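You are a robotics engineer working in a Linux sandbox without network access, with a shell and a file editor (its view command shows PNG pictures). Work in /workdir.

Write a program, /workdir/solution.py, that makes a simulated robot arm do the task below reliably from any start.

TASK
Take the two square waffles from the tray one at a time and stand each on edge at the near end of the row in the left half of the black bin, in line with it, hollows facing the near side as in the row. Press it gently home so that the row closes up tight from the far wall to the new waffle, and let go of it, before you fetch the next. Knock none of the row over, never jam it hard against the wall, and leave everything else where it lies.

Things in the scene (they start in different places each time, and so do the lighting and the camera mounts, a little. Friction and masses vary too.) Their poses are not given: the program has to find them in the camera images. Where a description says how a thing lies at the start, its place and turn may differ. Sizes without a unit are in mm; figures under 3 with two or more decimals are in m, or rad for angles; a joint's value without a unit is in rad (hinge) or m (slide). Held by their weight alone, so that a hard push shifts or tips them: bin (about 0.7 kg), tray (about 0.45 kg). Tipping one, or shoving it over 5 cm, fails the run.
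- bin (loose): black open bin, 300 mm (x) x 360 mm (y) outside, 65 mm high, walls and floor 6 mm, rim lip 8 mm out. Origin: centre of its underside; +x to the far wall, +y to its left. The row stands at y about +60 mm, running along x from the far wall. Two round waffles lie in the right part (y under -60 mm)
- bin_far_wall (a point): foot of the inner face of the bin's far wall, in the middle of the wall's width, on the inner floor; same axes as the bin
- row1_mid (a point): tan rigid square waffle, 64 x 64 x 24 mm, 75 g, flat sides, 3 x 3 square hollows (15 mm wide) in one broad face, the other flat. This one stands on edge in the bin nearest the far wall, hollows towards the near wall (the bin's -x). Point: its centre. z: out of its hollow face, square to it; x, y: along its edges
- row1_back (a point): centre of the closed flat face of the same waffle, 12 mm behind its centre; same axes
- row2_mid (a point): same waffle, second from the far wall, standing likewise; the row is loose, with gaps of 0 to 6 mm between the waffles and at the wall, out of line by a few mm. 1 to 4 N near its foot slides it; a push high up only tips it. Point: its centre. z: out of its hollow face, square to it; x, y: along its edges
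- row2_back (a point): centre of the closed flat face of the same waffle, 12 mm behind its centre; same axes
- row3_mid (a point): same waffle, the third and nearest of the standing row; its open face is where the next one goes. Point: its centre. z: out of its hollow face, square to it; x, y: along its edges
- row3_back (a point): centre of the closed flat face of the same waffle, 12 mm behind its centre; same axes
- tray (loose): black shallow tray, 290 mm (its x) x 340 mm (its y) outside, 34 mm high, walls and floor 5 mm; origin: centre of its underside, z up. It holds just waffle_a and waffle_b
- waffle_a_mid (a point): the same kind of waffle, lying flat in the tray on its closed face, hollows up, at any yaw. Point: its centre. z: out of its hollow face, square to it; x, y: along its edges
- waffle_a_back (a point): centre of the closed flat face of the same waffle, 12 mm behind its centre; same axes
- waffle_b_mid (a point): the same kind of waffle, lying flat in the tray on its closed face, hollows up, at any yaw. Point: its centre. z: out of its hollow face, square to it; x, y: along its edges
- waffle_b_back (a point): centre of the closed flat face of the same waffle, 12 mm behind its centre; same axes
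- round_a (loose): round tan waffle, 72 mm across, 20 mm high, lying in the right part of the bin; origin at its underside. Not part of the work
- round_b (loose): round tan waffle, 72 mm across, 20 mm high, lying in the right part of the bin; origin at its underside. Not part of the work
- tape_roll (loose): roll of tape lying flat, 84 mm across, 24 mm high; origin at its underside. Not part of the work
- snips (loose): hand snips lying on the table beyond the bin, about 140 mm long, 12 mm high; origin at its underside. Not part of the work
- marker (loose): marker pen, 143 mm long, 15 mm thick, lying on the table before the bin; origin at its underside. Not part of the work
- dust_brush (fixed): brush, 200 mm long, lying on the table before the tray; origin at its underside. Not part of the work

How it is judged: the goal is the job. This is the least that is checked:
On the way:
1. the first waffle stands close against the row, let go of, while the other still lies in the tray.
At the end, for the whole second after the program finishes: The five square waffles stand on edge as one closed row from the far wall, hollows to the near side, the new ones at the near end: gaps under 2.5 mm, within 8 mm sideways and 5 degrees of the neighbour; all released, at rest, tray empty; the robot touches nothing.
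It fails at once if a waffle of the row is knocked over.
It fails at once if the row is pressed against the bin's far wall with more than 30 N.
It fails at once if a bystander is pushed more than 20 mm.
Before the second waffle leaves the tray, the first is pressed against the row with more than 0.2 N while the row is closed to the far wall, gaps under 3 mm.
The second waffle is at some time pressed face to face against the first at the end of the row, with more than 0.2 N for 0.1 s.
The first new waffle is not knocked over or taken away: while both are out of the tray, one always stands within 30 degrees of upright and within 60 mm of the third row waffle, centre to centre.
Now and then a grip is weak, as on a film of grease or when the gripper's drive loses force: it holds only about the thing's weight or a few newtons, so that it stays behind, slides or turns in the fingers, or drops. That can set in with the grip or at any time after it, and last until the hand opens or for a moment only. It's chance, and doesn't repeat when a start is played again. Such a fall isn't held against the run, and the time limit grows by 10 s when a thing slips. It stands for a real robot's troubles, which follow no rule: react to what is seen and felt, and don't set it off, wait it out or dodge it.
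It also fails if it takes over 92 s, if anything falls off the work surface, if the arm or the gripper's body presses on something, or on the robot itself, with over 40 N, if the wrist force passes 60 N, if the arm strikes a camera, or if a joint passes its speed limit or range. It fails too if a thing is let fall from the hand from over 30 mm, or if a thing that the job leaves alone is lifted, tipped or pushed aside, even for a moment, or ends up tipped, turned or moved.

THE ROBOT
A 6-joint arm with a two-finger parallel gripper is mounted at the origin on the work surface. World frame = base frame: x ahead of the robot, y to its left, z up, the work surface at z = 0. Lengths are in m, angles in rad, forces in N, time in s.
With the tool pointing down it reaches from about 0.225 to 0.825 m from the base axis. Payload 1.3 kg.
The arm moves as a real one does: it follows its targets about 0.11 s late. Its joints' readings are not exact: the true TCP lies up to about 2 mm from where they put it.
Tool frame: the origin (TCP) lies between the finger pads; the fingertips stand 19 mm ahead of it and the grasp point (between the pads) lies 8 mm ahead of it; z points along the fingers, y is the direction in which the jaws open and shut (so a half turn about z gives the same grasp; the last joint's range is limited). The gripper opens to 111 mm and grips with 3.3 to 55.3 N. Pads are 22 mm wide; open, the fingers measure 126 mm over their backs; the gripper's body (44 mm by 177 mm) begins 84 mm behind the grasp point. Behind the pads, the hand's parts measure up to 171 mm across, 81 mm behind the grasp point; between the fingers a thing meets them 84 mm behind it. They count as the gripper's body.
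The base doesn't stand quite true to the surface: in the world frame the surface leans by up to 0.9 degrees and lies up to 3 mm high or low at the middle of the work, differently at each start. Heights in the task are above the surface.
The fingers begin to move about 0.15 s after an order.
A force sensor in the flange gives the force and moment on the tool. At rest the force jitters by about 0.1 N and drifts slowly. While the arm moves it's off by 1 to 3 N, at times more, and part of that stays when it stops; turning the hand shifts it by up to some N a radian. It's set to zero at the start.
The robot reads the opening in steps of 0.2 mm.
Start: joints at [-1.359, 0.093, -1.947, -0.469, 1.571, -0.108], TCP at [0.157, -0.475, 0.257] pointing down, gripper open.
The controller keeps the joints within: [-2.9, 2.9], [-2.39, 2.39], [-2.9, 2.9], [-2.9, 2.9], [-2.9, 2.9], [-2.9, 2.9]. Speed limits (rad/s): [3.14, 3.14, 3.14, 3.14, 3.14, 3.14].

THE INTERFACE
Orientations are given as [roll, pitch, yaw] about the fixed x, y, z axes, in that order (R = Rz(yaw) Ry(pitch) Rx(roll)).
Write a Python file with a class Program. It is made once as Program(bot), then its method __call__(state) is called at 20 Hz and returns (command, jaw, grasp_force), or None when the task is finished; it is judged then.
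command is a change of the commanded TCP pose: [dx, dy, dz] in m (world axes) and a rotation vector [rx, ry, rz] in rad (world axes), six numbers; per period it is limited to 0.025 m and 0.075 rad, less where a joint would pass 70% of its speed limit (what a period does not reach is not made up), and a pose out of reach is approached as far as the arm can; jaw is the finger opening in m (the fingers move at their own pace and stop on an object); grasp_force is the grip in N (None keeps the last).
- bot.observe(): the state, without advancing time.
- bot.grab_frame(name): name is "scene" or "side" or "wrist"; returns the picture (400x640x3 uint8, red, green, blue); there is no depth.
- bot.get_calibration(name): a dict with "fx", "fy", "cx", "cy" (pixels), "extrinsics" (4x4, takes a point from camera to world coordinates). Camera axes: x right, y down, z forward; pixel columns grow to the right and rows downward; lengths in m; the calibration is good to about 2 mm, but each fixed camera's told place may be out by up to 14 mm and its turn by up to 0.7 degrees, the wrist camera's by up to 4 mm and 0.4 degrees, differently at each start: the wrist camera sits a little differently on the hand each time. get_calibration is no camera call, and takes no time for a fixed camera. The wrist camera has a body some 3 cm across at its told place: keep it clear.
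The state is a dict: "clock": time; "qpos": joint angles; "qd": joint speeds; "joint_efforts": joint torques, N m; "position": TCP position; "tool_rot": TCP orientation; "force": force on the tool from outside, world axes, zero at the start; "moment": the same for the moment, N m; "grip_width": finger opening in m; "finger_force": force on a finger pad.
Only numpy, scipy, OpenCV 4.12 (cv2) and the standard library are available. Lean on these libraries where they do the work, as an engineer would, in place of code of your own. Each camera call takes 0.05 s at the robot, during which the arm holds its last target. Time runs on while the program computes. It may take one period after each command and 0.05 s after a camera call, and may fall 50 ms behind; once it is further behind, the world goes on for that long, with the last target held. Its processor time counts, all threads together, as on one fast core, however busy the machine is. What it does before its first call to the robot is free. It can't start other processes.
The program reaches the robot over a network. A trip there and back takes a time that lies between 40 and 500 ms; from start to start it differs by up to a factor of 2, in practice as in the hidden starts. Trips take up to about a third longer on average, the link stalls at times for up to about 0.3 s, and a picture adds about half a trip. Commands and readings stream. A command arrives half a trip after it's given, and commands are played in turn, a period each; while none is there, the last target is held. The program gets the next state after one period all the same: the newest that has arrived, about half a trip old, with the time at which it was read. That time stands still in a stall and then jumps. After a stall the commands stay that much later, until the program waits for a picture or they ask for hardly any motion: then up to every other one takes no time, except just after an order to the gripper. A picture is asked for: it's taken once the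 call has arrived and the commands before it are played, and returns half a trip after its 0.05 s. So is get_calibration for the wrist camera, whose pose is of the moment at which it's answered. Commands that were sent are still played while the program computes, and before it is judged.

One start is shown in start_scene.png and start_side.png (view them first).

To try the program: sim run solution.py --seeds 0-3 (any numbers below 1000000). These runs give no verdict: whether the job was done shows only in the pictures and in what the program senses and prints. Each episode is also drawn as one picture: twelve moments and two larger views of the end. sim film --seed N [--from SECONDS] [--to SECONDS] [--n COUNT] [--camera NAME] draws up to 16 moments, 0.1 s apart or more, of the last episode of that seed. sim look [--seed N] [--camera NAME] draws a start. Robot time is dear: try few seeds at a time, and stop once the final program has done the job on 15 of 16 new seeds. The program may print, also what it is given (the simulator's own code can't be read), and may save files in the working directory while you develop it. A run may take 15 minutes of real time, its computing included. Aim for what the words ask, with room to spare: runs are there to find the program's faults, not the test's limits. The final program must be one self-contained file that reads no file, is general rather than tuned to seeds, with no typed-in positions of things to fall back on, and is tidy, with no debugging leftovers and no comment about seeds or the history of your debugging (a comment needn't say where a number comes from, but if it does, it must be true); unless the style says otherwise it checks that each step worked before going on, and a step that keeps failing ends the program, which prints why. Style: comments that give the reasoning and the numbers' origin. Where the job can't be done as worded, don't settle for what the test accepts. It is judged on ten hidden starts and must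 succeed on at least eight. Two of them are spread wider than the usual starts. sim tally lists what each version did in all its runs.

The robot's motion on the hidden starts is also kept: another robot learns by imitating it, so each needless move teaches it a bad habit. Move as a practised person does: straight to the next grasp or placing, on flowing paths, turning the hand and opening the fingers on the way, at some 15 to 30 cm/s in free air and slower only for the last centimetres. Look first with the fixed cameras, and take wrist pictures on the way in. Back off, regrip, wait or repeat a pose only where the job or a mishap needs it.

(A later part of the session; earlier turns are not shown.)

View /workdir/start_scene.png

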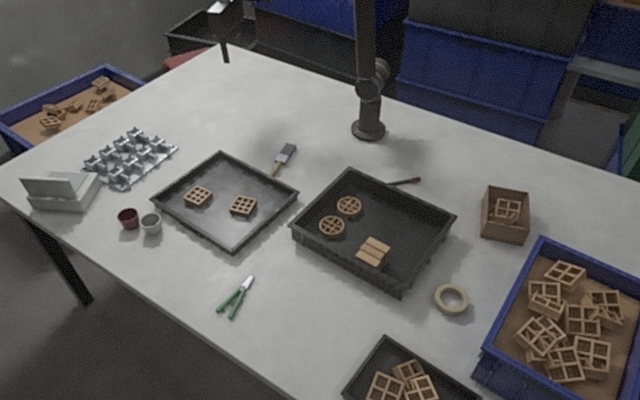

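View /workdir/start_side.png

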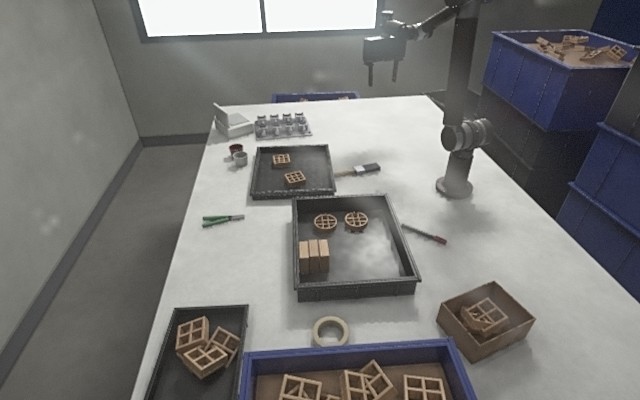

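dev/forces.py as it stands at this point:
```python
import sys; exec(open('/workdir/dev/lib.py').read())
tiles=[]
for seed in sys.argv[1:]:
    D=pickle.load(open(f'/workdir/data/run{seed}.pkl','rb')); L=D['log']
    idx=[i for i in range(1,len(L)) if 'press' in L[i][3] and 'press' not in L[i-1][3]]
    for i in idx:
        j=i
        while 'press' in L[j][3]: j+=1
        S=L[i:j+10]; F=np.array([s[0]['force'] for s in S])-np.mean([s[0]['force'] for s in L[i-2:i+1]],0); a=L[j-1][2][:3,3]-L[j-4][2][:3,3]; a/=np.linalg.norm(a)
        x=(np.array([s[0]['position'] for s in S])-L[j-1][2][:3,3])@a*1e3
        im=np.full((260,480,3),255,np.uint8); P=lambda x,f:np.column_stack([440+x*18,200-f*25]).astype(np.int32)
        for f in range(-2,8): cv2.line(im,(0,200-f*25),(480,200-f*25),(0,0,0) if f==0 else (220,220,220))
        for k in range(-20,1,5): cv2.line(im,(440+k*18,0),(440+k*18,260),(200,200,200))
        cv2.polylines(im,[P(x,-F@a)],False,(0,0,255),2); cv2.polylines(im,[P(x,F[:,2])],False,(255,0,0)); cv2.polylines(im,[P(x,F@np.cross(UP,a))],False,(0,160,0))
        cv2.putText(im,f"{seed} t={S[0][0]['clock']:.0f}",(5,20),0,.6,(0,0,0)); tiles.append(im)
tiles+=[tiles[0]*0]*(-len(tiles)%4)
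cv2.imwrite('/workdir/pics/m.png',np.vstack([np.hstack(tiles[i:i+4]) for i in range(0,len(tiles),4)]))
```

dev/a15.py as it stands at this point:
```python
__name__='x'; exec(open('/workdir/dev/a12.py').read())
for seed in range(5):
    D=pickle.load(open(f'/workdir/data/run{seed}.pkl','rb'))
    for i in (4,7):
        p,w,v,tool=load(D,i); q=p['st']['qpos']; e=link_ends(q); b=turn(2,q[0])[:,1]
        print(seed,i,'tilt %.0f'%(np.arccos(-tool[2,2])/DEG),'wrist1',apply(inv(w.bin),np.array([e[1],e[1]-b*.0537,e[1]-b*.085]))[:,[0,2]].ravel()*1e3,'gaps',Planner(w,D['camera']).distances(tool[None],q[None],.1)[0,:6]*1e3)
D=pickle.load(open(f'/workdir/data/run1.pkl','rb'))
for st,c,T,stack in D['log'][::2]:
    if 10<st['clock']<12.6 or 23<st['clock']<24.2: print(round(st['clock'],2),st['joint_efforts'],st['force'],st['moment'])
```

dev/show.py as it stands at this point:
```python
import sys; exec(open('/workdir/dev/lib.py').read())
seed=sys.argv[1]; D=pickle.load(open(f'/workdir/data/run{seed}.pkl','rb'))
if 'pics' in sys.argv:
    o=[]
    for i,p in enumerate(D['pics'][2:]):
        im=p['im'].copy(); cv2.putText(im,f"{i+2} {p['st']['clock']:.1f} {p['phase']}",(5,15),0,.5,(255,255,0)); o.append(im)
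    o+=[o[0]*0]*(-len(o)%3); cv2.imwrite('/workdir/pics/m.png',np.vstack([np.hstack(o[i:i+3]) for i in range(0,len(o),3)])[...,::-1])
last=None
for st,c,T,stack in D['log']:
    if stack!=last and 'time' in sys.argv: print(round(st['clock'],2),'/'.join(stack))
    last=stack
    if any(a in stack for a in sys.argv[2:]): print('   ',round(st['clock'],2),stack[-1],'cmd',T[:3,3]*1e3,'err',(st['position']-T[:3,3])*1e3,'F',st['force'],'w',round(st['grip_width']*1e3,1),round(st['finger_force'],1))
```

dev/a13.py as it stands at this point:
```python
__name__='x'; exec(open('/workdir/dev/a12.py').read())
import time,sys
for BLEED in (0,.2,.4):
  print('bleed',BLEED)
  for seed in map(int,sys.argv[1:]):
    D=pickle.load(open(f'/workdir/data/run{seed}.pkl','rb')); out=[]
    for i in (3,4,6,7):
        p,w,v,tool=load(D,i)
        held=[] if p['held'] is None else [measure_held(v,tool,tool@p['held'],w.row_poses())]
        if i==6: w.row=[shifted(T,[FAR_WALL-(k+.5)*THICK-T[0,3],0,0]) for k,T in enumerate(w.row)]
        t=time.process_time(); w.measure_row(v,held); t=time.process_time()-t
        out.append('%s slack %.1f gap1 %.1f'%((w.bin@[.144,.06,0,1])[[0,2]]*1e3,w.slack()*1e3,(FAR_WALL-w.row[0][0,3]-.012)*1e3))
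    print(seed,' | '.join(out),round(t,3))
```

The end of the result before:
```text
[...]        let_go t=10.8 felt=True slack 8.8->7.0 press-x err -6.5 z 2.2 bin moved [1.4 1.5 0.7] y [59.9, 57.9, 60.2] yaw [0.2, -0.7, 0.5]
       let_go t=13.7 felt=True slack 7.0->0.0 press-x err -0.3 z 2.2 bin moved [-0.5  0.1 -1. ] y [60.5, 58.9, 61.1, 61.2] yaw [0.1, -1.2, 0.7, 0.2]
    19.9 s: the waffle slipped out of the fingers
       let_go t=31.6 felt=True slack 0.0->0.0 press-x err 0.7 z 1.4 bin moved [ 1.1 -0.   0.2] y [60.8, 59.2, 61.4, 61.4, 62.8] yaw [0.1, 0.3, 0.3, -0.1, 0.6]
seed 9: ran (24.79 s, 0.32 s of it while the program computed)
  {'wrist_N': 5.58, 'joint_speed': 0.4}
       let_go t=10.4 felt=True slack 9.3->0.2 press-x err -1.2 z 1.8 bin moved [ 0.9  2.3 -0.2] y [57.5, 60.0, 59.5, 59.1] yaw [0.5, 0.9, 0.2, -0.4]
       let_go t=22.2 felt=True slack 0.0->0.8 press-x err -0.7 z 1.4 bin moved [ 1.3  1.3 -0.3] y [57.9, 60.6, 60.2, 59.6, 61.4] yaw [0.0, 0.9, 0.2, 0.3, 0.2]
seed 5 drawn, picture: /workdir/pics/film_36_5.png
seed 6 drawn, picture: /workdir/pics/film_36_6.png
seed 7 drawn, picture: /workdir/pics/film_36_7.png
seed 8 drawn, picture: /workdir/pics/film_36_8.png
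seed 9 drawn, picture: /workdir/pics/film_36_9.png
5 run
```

```bash
cd /workdir; python3 dev/show.py 6 pics time; cp pics/m.png pics/m2.png; python3 dev/show.py 8 pics time;  cp pics/m.png pics/m3.png; python3 dev/forces.py 5 6 7 8 9
```

View /workdir/pics/m2.png

View /workdir/pics/m3.png

View /workdir/pics/m.png

```text
0.0 deliver/measure/travel/move
3.37 deliver/measure/look/settle/wait
3.87 deliver/grasp/move
5.09 deliver/grasp/settle/wait
5.14 deliver/grasp/wait
5.54 deliver/carry/move
8.74 deliver/carry/look/settle/wait
8.99 deliver/set_down/move
10.43 deliver/set_down/settle/wait
10.58 deliver/set_down/release/wait
10.99 deliver/find_again/travel/move
12.44 deliver/find_again/look/settle/wait
12.69 deliver/find_again/travel/move
14.15 deliver/find_again/look/settle/wait
14.76 deliver/grasp/move
17.79 deliver/grasp/settle/wait
18.04 deliver/grasp/wait
18.49 deliver/carry/move
19.34 deliver/carry/look/settle/wait
19.59 deliver/press/move
20.68 deliver/press
22.23 deliver/let_go/let_go/release/wait
22.73 deliver/let_go/let_go/look/settle/wait
22.88 deliver/measure/travel/move
26.6 deliver/measure/look/settle/wait
26.95 deliver/grasp/move
28.03 deliver/grasp/settle/wait
28.09 deliver/grasp/wait
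28.49 deliver/carry/move
31.59 deliver/carry/look/settle/wait
31.99 deliver/press/move
33.12 deliver/press
34.02 deliver/let_go/let_go/release/wait
34.42 deliver/let_go/let_go/look/settle/wait
34.62 move
35.72 
0.0 deliver/measure/travel/move
3.17 deliver/measure/look/settle/wait
3.62 deliver/grasp/move
4.79 deliver/grasp/settle/wait
4.83 deliver/grasp/wait
5.24 deliver/carry/move
8.24 deliver/carry/look/settle/wait
8.54 deliver/press/move
9.62 deliver/press
10.28 deliver/let_go/let_go/release/wait
10.68 deliver/let_go/let_go/look/settle/wait
10.82 deliver/grasp/move
11.31 deliver/grasp/settle/wait
11.51 deliver/grasp/wait
11.9 deliver/press/move
12.21 deliver/press
13.16 deliver/let_go/let_go/release/wait
13.51 deliver/let_go/let_go/look/settle/wait
13.66 deliver/measure/travel/move
17.33 deliver/measure/look/settle/wait
17.53 deliver/grasp/move
18.72 deliver/grasp/settle/wait
18.77 deliver/grasp/wait
19.18 deliver/carry/move
19.87 deliver/find_again/travel/move
21.48 deliver/find_again/look/settle/wait
21.77 deliver/measure/travel/move
23.67 deliver/measure/look/settle/wait
24.02 deliver/grasp/move
25.09 deliver/grasp/settle/wait
25.14 deliver/grasp/wait
25.55 deliver/carry/move
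28.7 deliver/carry/look/settle/wait
29.1 deliver/press/move
30.15 deliver/press
31.24 deliver/let_go/let_go/release/wait
31.6 deliver/let_go/let_go/look/settle/wait
31.64 move
32.72
```

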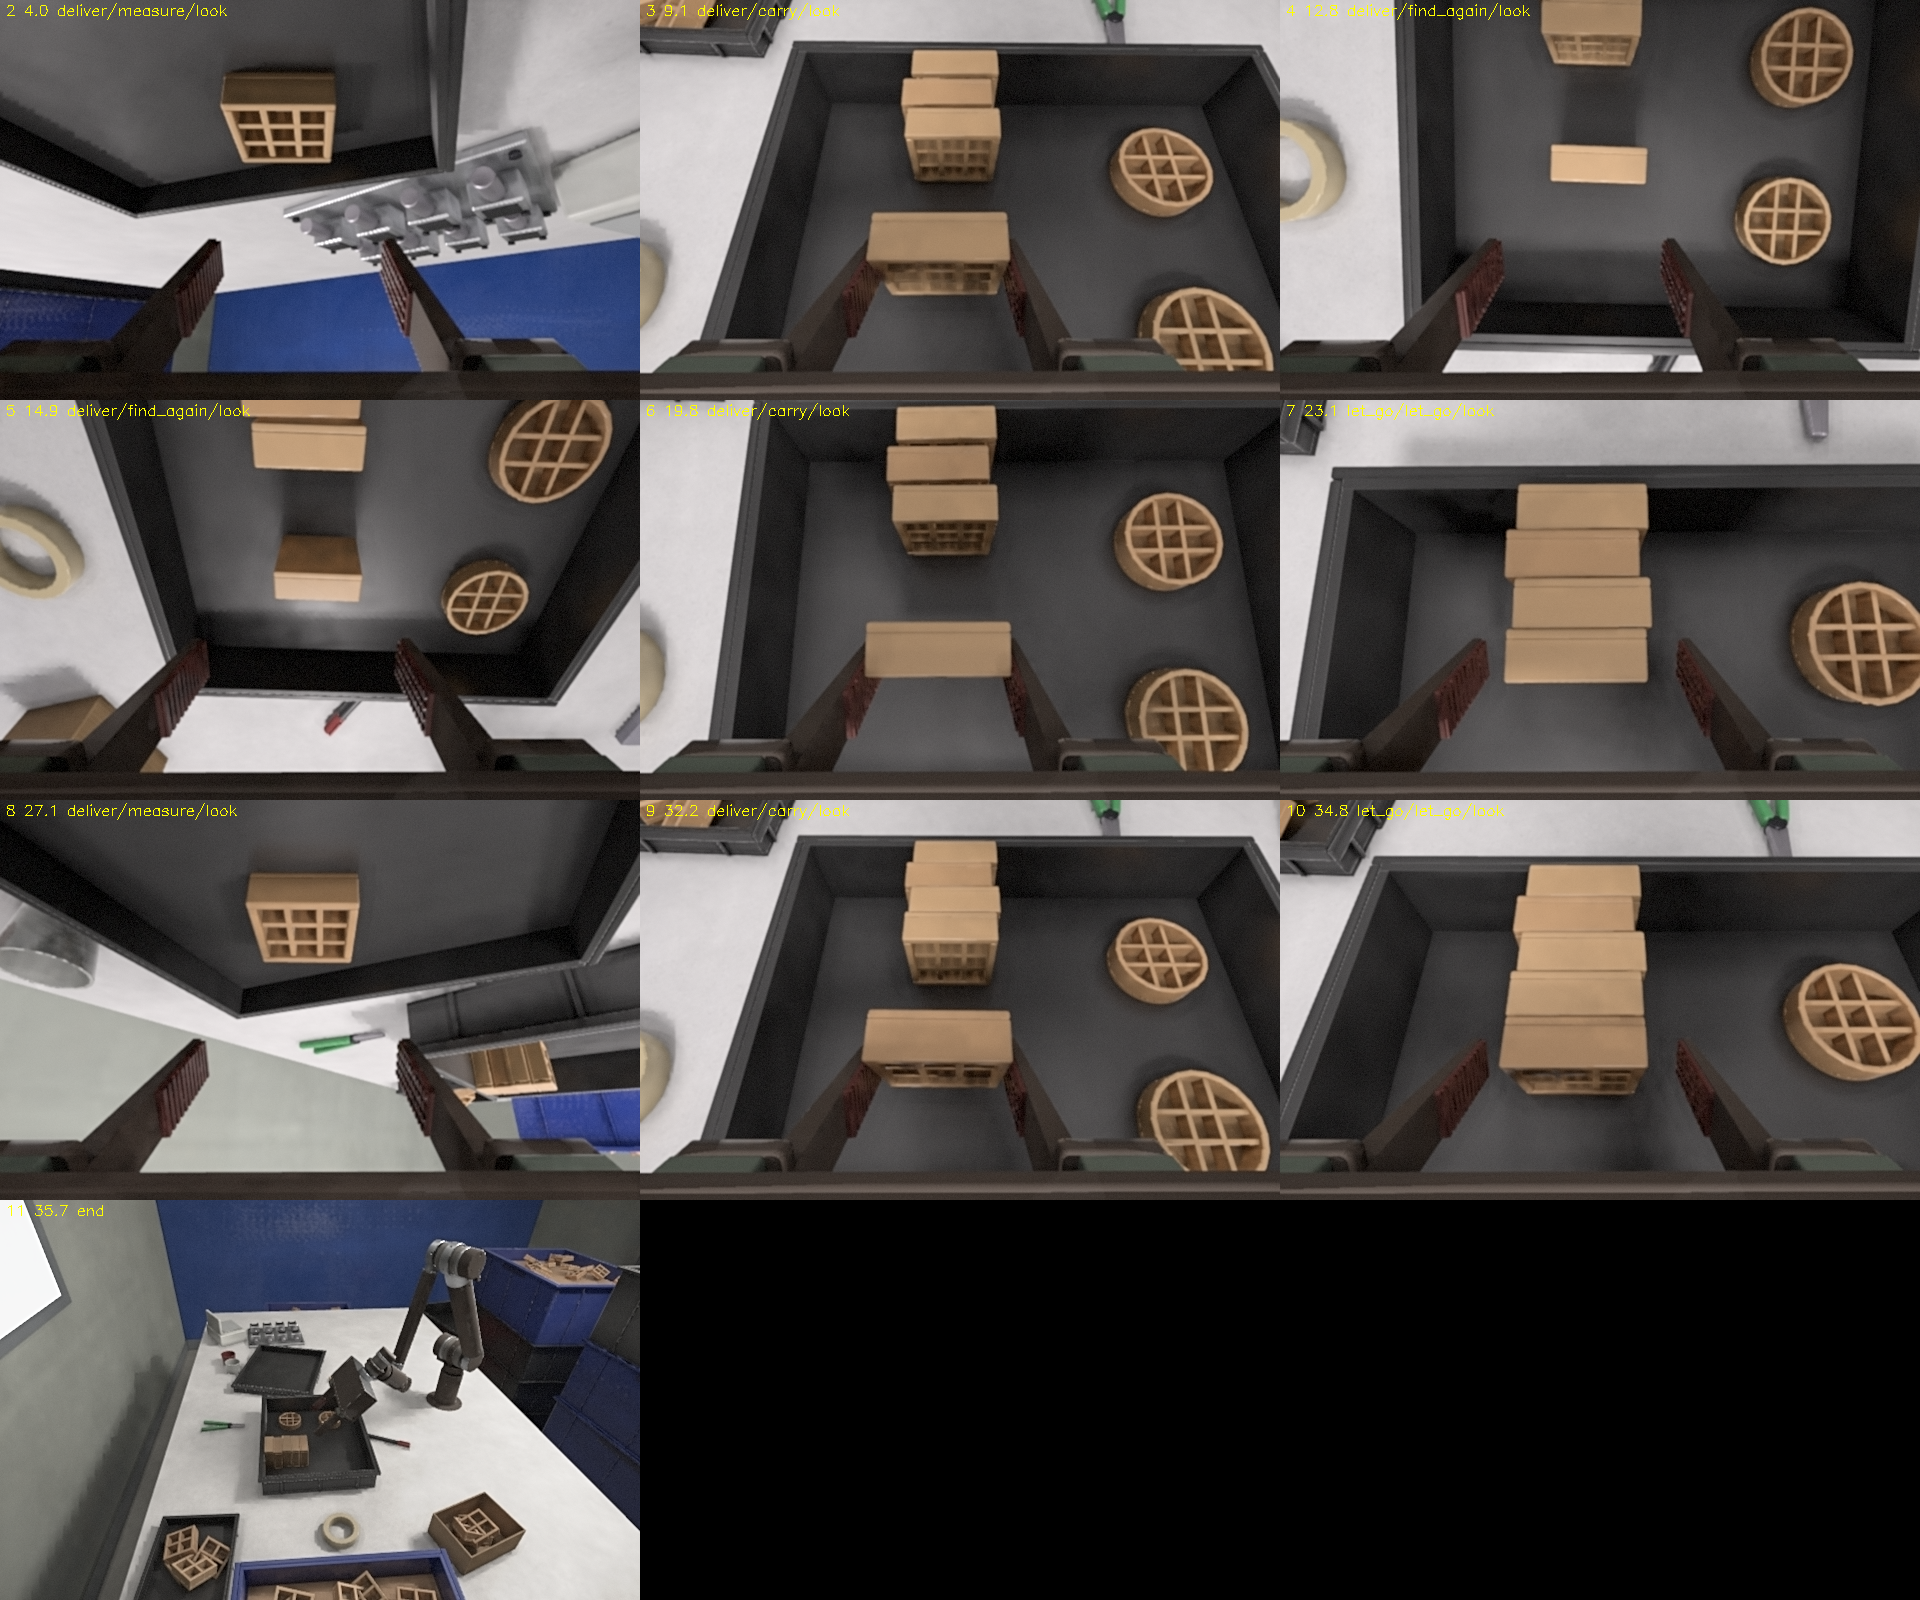

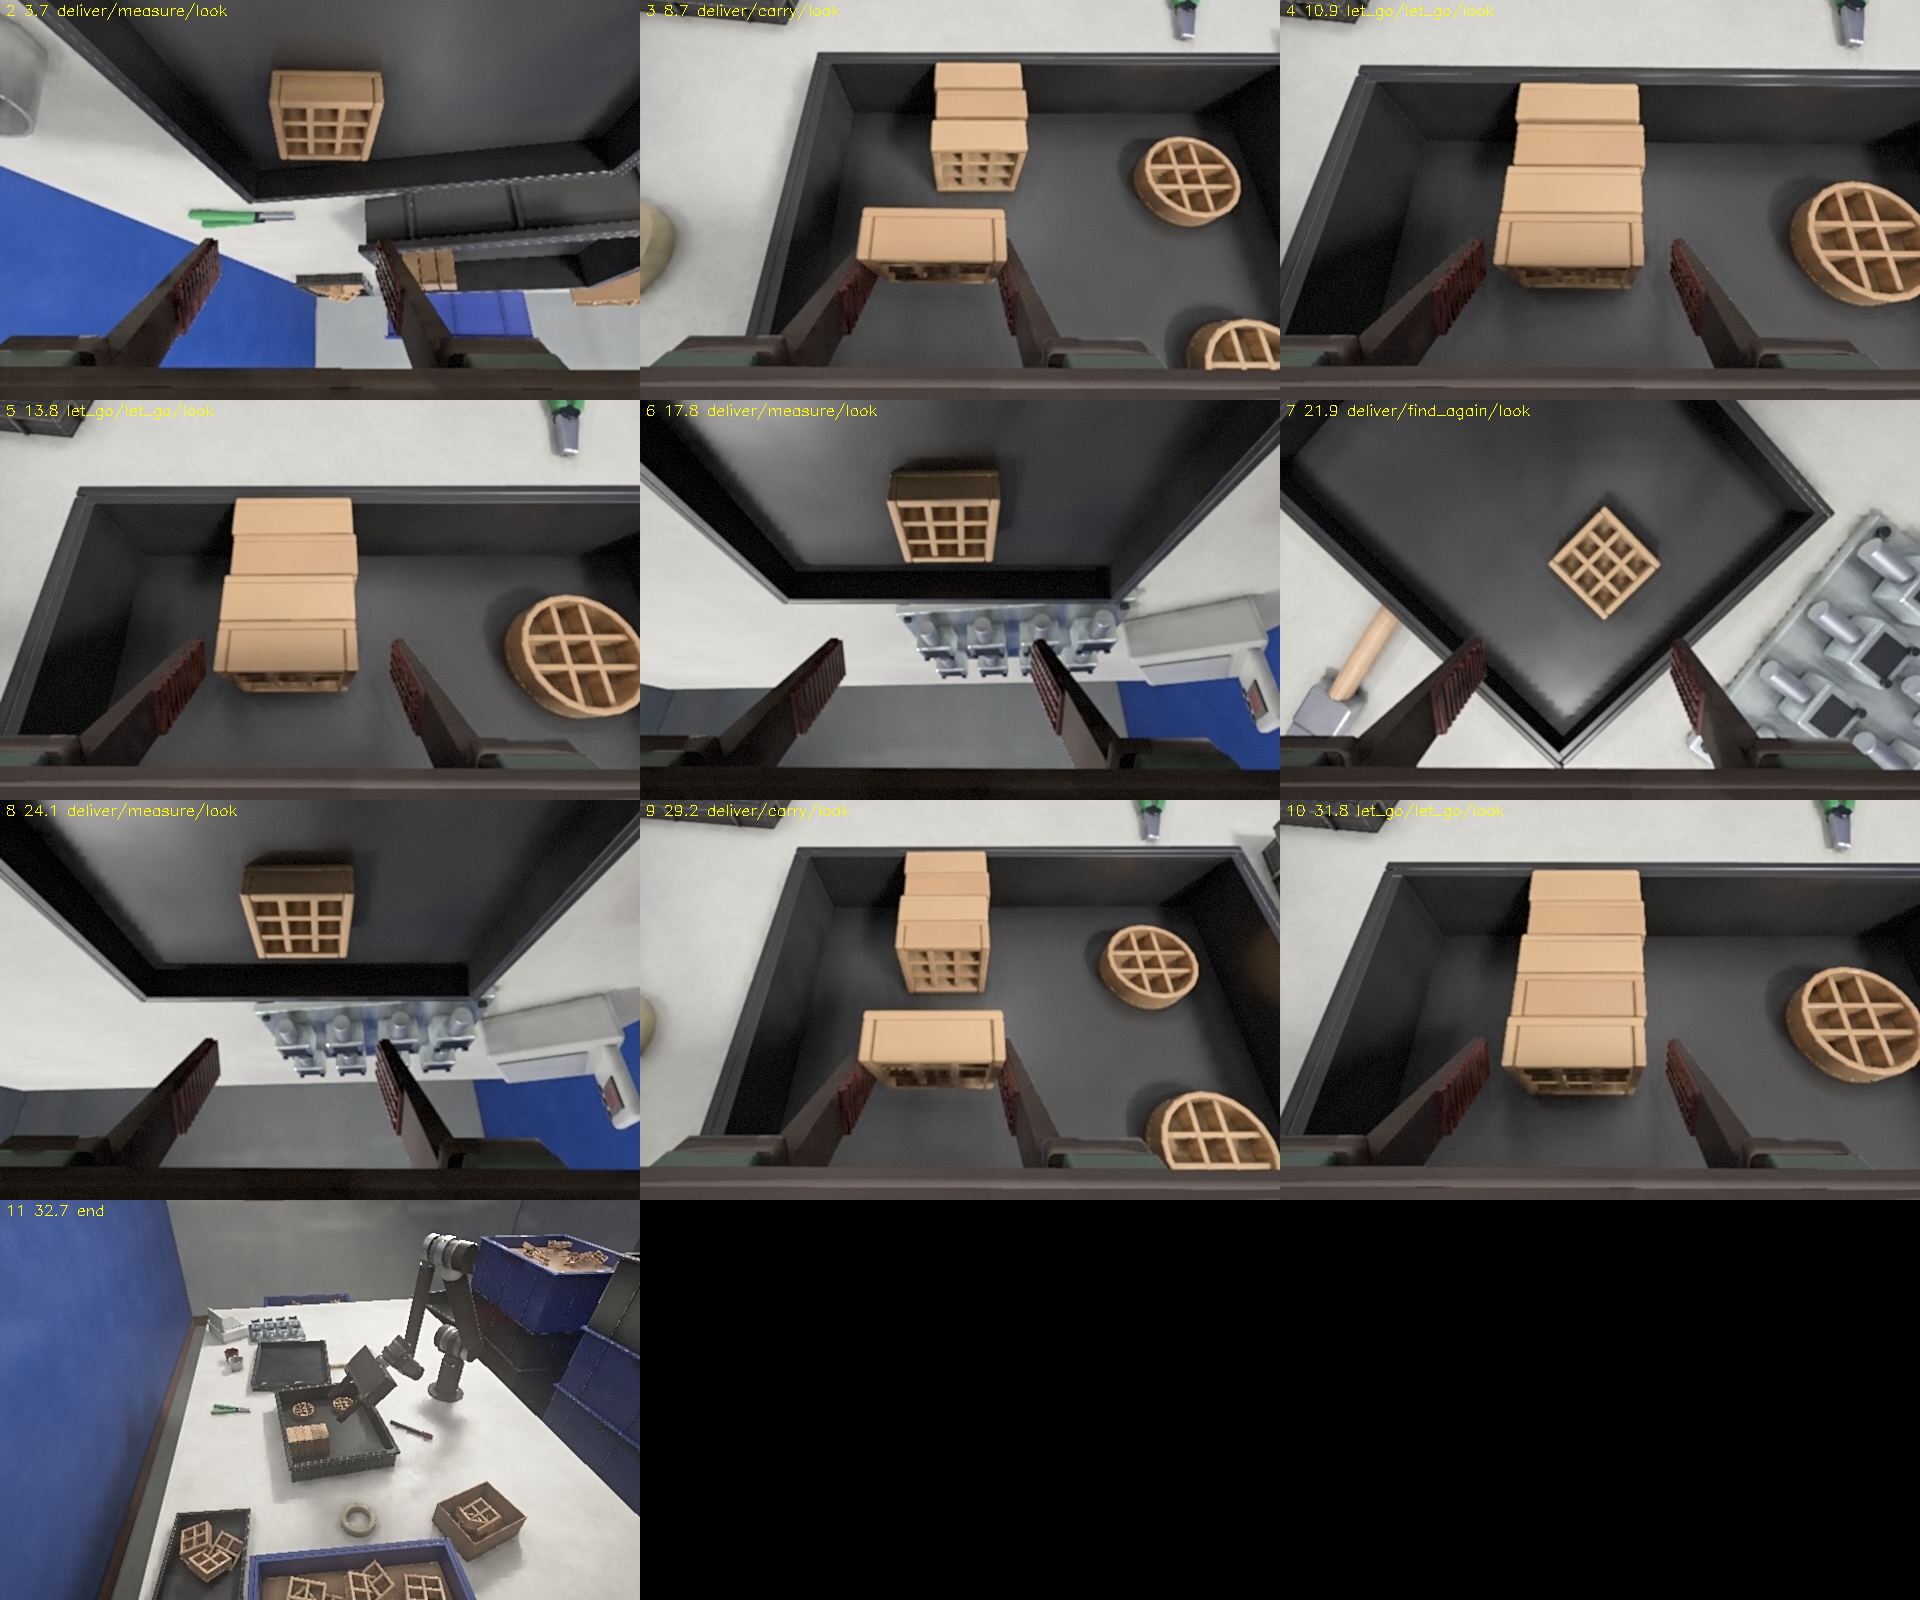

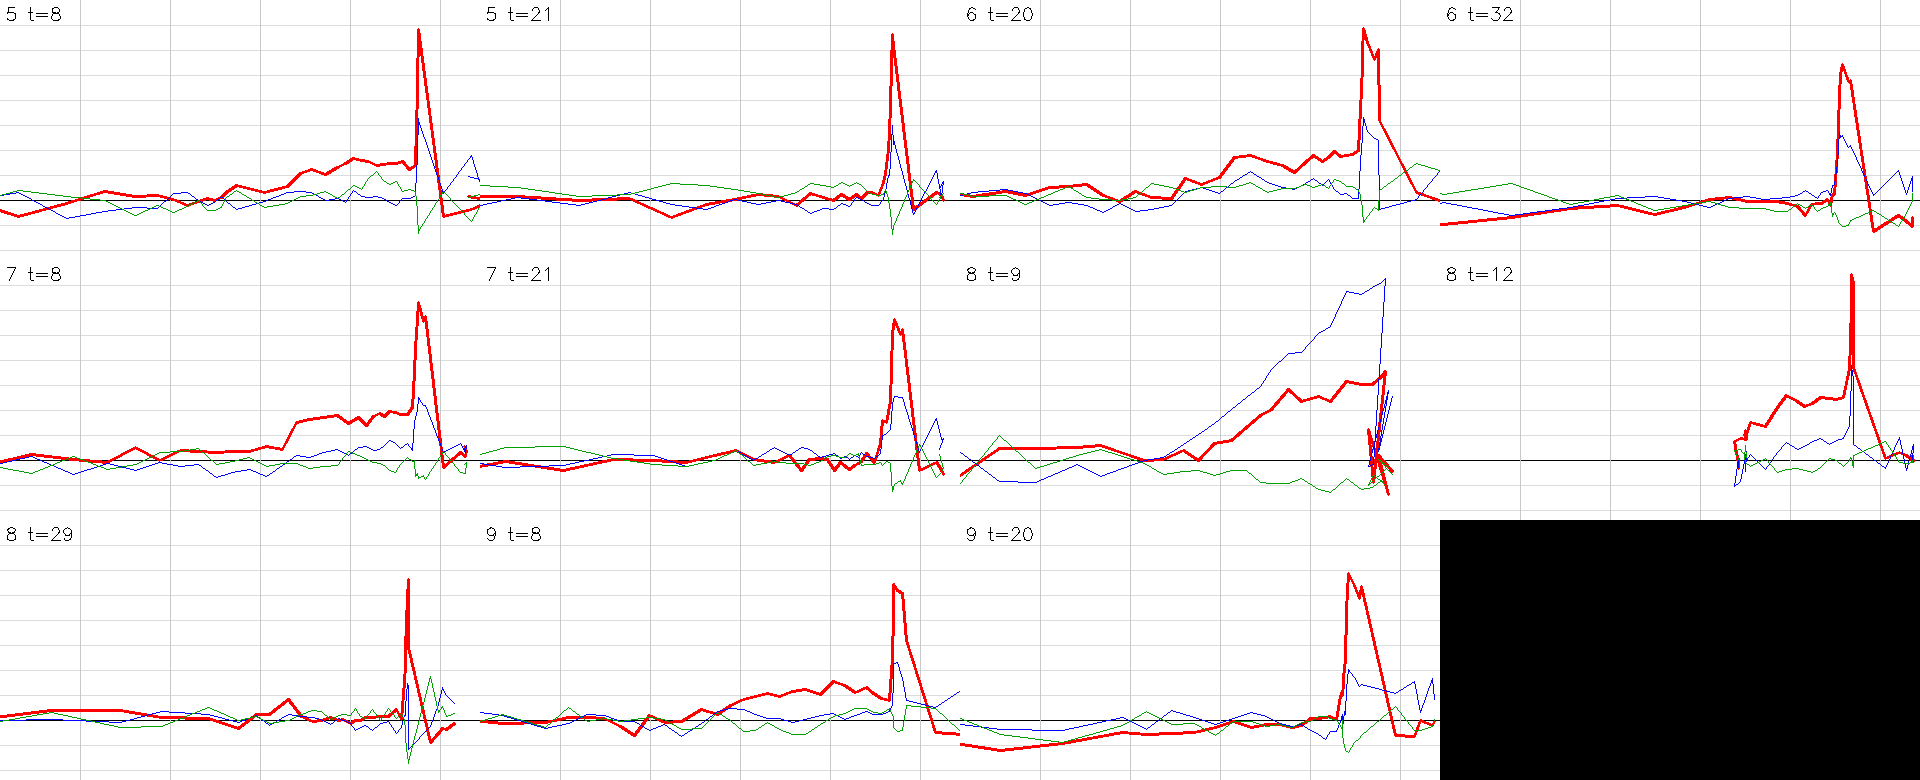

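```bash
cd /workdir; python3 dev/show.py 8 press | head -42; cat > dev/a17.py <<'E'
__name__='x'; exec(open('/workdir/dev/a12.py').read())
import sys
for seed in map(int,sys.argv[1:]):
    D=pickle.load(open(f'/workdir/data/run{seed}.pkl','rb'))
    for i,p in enumerate(D['pics']):
        if 'carry' not in p['phase'] and 'let_go' not in p['phase']: continue
        p,w,v,tool=load(D,i)
        held=[] if p['held'] is None else [measure_held(v,tool,tool@p['held'],w.row_poses())]
        w.measure_row(v,held); 
        if held: e=inv(tool@p['held'])@held[0]; s=f"held err {e[:3,3]*1e3} {Rotation.from_matrix(e[:3,:3]).as_rotvec()/DEG}"
        else: e=inv(tool)@w.row_poses()[-1]; s=f"rel hand {e[:3,3]*1e3}"
        print(seed,i,'wall',(w.bin@[.144,.06,0,1])[:3]*1e3,'slot z %.1f'%(w.slot()[2,3]*1e3),'rpy',Rotation.from_matrix(w.bin[:3,:3]).as_euler('xyz',True),'slack %.1f'%(w.slack()*1e3),s)
E
python3 dev/a17.py 5 6 7 8 9
```

```text
    8.54 move cmd [438.75 244.34  92.  ] err [-1.41  2.82  1.03] F [4.33 0.79 1.13] w 63.8 35.0
    8.77 move cmd [439.64 243.85  90.95] err [-1.49  1.85  1.36] F [4.45 0.94 1.22] w 63.8 35.0
    8.82 move cmd [442.01 242.54  88.18] err [-3.71  2.86  4.04] F [4.52 1.03 0.89] w 63.8 35.0
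    8.87 move cmd [446.44 240.1   82.99] err [-7.95  5.08  9.14] F [4.36 1.12 1.18] w 63.8 35.0
    8.93 move cmd [452.77 236.61  75.58] err [-13.68   8.33  16.05] F [4.5  0.96 1.  ] w 63.8 35.0
    8.97 move cmd [458.94 233.2   68.34] err [-18.81  12.16  21.61] F [4.04 1.31 1.6 ] w 63.8 35.0
    9.02 move cmd [464.12 230.34  62.27] err [-21.39  13.64  24.76] F [4.17 0.91 1.91] w 63.8 35.0
    9.07 move cmd [468.56 228.06  57.4 ] err [-19.94  12.14  23.14] F [4.12 0.   2.16] w 63.8 35.0
    9.12 move cmd [472.86 226.5   53.95] err [-18.62  10.41  19.7 ] F [ 5.18 -0.7   1.42] w 63.8 35.0
    9.18 move cmd [476.93 225.59  51.76] err [-17.05   7.74  15.31] F [ 4.1  -0.08  0.69] w 63.8 35.0
    9.22 move cmd [480.54 225.1   50.45] err [-16.24   5.25  11.73] F [4.38 0.51 0.11] w 63.8 35.0
    9.28 move cmd [483.61 224.88  49.7 ] err [-13.29   1.29   6.93] F [4.06 1.58 0.62] w 63.8 35.0
    9.32 move cmd [486.21 224.78  49.26] err [-10.7   -2.09   4.23] F [4.92 0.32 0.66] w 63.8 35.0
    9.38 move cmd [488.34 224.77  49.01] err [-8.47 -3.88  3.3 ] F [ 5.33 -0.53  1.55] w 63.8 35.0
    9.43 move cmd [490.06 224.8   48.89] err [-7.51 -1.6   2.66] F [4.02 1.73 0.17] w 63.8 35.0
    9.47 move cmd [491.54 224.83  48.81] err [-6.86 -1.49  1.89] F [4.11 0.39 0.1 ] w 63.8 26.2
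    9.52 move cmd [492.68 224.88  48.79] err [-5.68 -1.13  1.39] F [3.96 0.92 0.84] w 64.0 6.2
    9.55 move cmd [493.82 224.93  48.76] err [-5.49 -0.99  1.1 ] F [3.91 1.16 0.35] w 63.8 35.0
    9.62 press cmd [494.72 224.98  48.76] err [-3.9  -0.68  0.76] F [4.51 0.62 1.02] w 63.8 35.0
    9.67 press cmd [495.61 225.02  48.76] err [-3.78 -0.46  0.54] F [4.48 0.17 1.14] w 63.8 35.0
    9.72 press cmd [496.51 225.07  48.76] err [-3.55 -0.22  0.33] F [4.05 0.27 1.64] w 63.8 35.0
    9.77 press cmd [497.41 225.12  48.76] err [-3.62 -0.07  0.29] F [4.4  0.34 2.06] w 63.8 35.0
    9.82 press cmd [498.31 225.16  48.76] err [-3.64  0.02  0.27] F [3.72 0.12 2.48] w 63.8 35.0
    9.88 press cmd [499.21 225.21  48.76] err [-3.54  0.17  0.22] F [3.52 0.28 3.06] w 63.8 35.0
    9.93 press cmd [500.11 225.26  48.76] err [-3.64  0.23  0.19] F [2.96 0.28 3.53] w 63.8 35.0
    9.97 press cmd [501.01 225.31  48.76] err [-3.76  0.41  0.15] F [ 2.48 -0.25  3.98] w 63.8 35.0
    10.02 press cmd [501.91 225.35  48.76] err [-4.03  0.58  0.13] F [ 2.16 -0.29  4.63] w 63.8 35.0
    10.07 press cmd [502.8  225.4   48.76] err [-4.02  0.78  0.1 ] F [ 1.32 -0.33  5.29] w 63.8 35.0
    10.12 press cmd [503.68 225.45  48.76] err [-4.19  0.99  0.12] F [ 1.8  -0.12  5.33] w 63.8 35.0
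    10.18 press cmd [504.42 225.48  48.76] err [-3.98  1.24  0.14] F [ 1.55 -0.58  6.1 ] w 63.8 35.0
    10.22 press cmd [505.05 225.52  48.96] err [-3.97  1.42 -0.05] F [ 1.71 -0.69  6.37] w 63.8 35.0
    11.9 move cmd [502.94 227.23  51.02] err [ 0.35 -0.15  0.06] F [4.77 0.3  1.45] w 63.8 35.0
    11.95 move cmd [502.92 227.16  51.15] err [ 0.36 -0.05 -0.06] F [4.99 0.3  1.37] w 63.8 35.0
    12.0 move cmd [502.87 227.01  51.46] err [ 0.41  0.11 -0.38] F [5.01 0.35 1.42] w 63.8 35.0
    12.05 move cmd [502.8  226.79  51.9 ] err [ 0.48  0.31 -0.81] F [5.2  0.33 1.14] w 63.8 35.0
    12.1 move cmd [502.72 226.57  52.35] err [ 0.52  0.49 -1.27] F [4.97 0.37 1.52] w 63.8 35.0
    12.16 move cmd [502.66 226.38  52.75] err [ 0.4   0.68 -1.41] F [4.09 0.63 0.41] w 63.8 35.0
    12.21 press cmd [503.56 226.43  52.74] err [-0.2   0.59  0.73] F [3.98 0.64 0.58] w 63.8 35.0
    12.26 press cmd [504.45 226.48  52.74] err [-0.74  0.46  2.65] F [4.02 0.34 1.79] w 63.8 35.0
    12.31 press cmd [505.27 226.52  52.74] err [-1.62  0.26  2.8 ] F [3.63 0.79 1.01] w 63.8 35.0
    12.36 press cmd [505.97 226.56  52.74] err [-2.31  0.17  2.7 ] F [3.77 0.78 1.56] w 63.8 35.0
    12.41 press cmd [506.56 226.59  52.74] err [-2.93 -0.14  2.26] F [3.82 0.33 1.49] w 63.8 35.0
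5 3 wall [620.09 312.92   2.44] slot z 40.1 rpy [ 0.54 -0.21 -1.99] slack 6.2 held err [0.05 0.36 0.22] [-0.1   0.27 -0.12]
5 4 wall [620.78 315.31   1.9 ] slot z 39.6 rpy [ 0.72 -0.11 -1.71] slack 0.0 rel hand [-2.19 -1.84 18.58]
5 6 wall [621.22 313.97   1.71] slot z 39.6 rpy [ 0.88 -0.05 -1.64] slack 0.0 held err [0.37 0.33 0.67] [-0.32  0.58 -0.23]
5 7 wall [621.44 315.24   1.61] slot z 39.5 rpy [ 0.96 -0.01 -1.54] slack 0.0 rel hand [-1.09 -1.11 18.  ]
6 3 wall [651.02 251.09   0.83] slot z 39.0 rpy [ 0.02  0.13 -1.75] slack 9.4 held err [-6.46  0.37  2.18] [ 0.16  6.61 -0.07]
6 6 wall [651.35 251.69   0.67] slot z 39.1 rpy [ 0.16  0.24 -1.69] slack 10.1 held err [-2.48  0.12 -0.83] [-0.04 -0.85  0.  ]
6 7 wall [651.92 251.31   0.49] slot z 39.1 rpy [ 0.1   0.34 -1.68] slack 0.2 rel hand [-1.47 -1.31 21.98]
6 9 wall [652.71 249.39   0.71] slot z 39.5 rpy [ 0.13  0.41 -1.79] slack 0.0 held err [0.48 0.25 1.14] [-0.36 -0.41 -0.09]
6 10 wall [653.36 251.94   0.33] slot z 39.8 rpy [ 0.31  0.61 -1.56] slack 0.8 rel hand [-1.32 -2.13 17.1 ]
7 3 wall [694.93 209.51   3.65] slot z 41.3 rpy [ 0.61 -0.25 -3.29] slack 6.6 held err [-1.08  0.57  0.77] [ 0.23 -0.38  0.  ]
7 4 wall [695.1  209.75   4.74] slot z 42.2 rpy [ 0.77 -0.32 -3.25] slack 0.0 rel hand [-1.58 -1.81 19.11]
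7 6 wall [694.9  208.26   4.6 ] slot z 42.2 rpy [ 0.89 -0.24 -3.25] slack 0.0 held err [-0.1   0.29  0.87] [-0.53 -0.37  0.  ]
7 7 wall [695.86 209.94   4.83] slot z 42.0 rpy [ 0.87 -0.37 -3.21] slack 0.0 rel hand [-2.3  -1.28 17.84]
8 3 wall [605.84 230.2   -0.59] slot z 37.5 rpy [-0.09  0.03  3.  ] slack 8.8 held err [2.85 0.16 0.56] [-0.4  -0.59 -0.09]
8 4 wall [606.93 232.17   0.16] slot z 38.2 rpy [0.01 0.04 3.16] slack 6.9 rel hand [ 2.92 -1.44 14.08]
8 5 wall [606.39 232.37  -1.21] slot z 37.2 rpy [0.04 0.21 3.21] slack 0.0 rel hand [-2.48 -3.36 18.85]
8 9 wall [605.87 232.    -1.58] slot z 37.0 rpy [0.02 0.32 3.36] slack 0.0 held err [0.38 0.27 1.35] [ 0.22 -0.61  0.07]
8 10 wall [607.15 231.59  -1.22] slot z 37.4 rpy [0.09 0.29 3.17] slack 0.0 rel hand [-1.75  0.54 17.81]
9 3 wall [634.84 339.16  -4.08] slot z 34.2 rpy [-0.24  0.17  2.92] slack 9.3 held err [0.55 0.45 1.44] [-0.39 -0.21 -0.22]
9 4 wall [635.55 341.61  -4.67] slot z 34.0 rpy [-0.18  0.34  2.96] slack 0.2 rel hand [-3.58 -6.12 17.52]
9 6 wall [635.   339.47  -3.86] slot z 34.7 rpy [-0.33  0.3   2.83] slack 0.0 held err [-1.55  0.37 -0.09] [-0.29 -0.99 -0.13]
9 7 wall [636.19 341.04  -4.39] slot z 34.6 rpy [-0.23  0.45  2.9 ] slack 0.8 rel hand [-3.4  -2.85 19.79]
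Exception ignored on flushing sys.stdout:
BrokenPipeError: [Errno 32] Broken pipe
```

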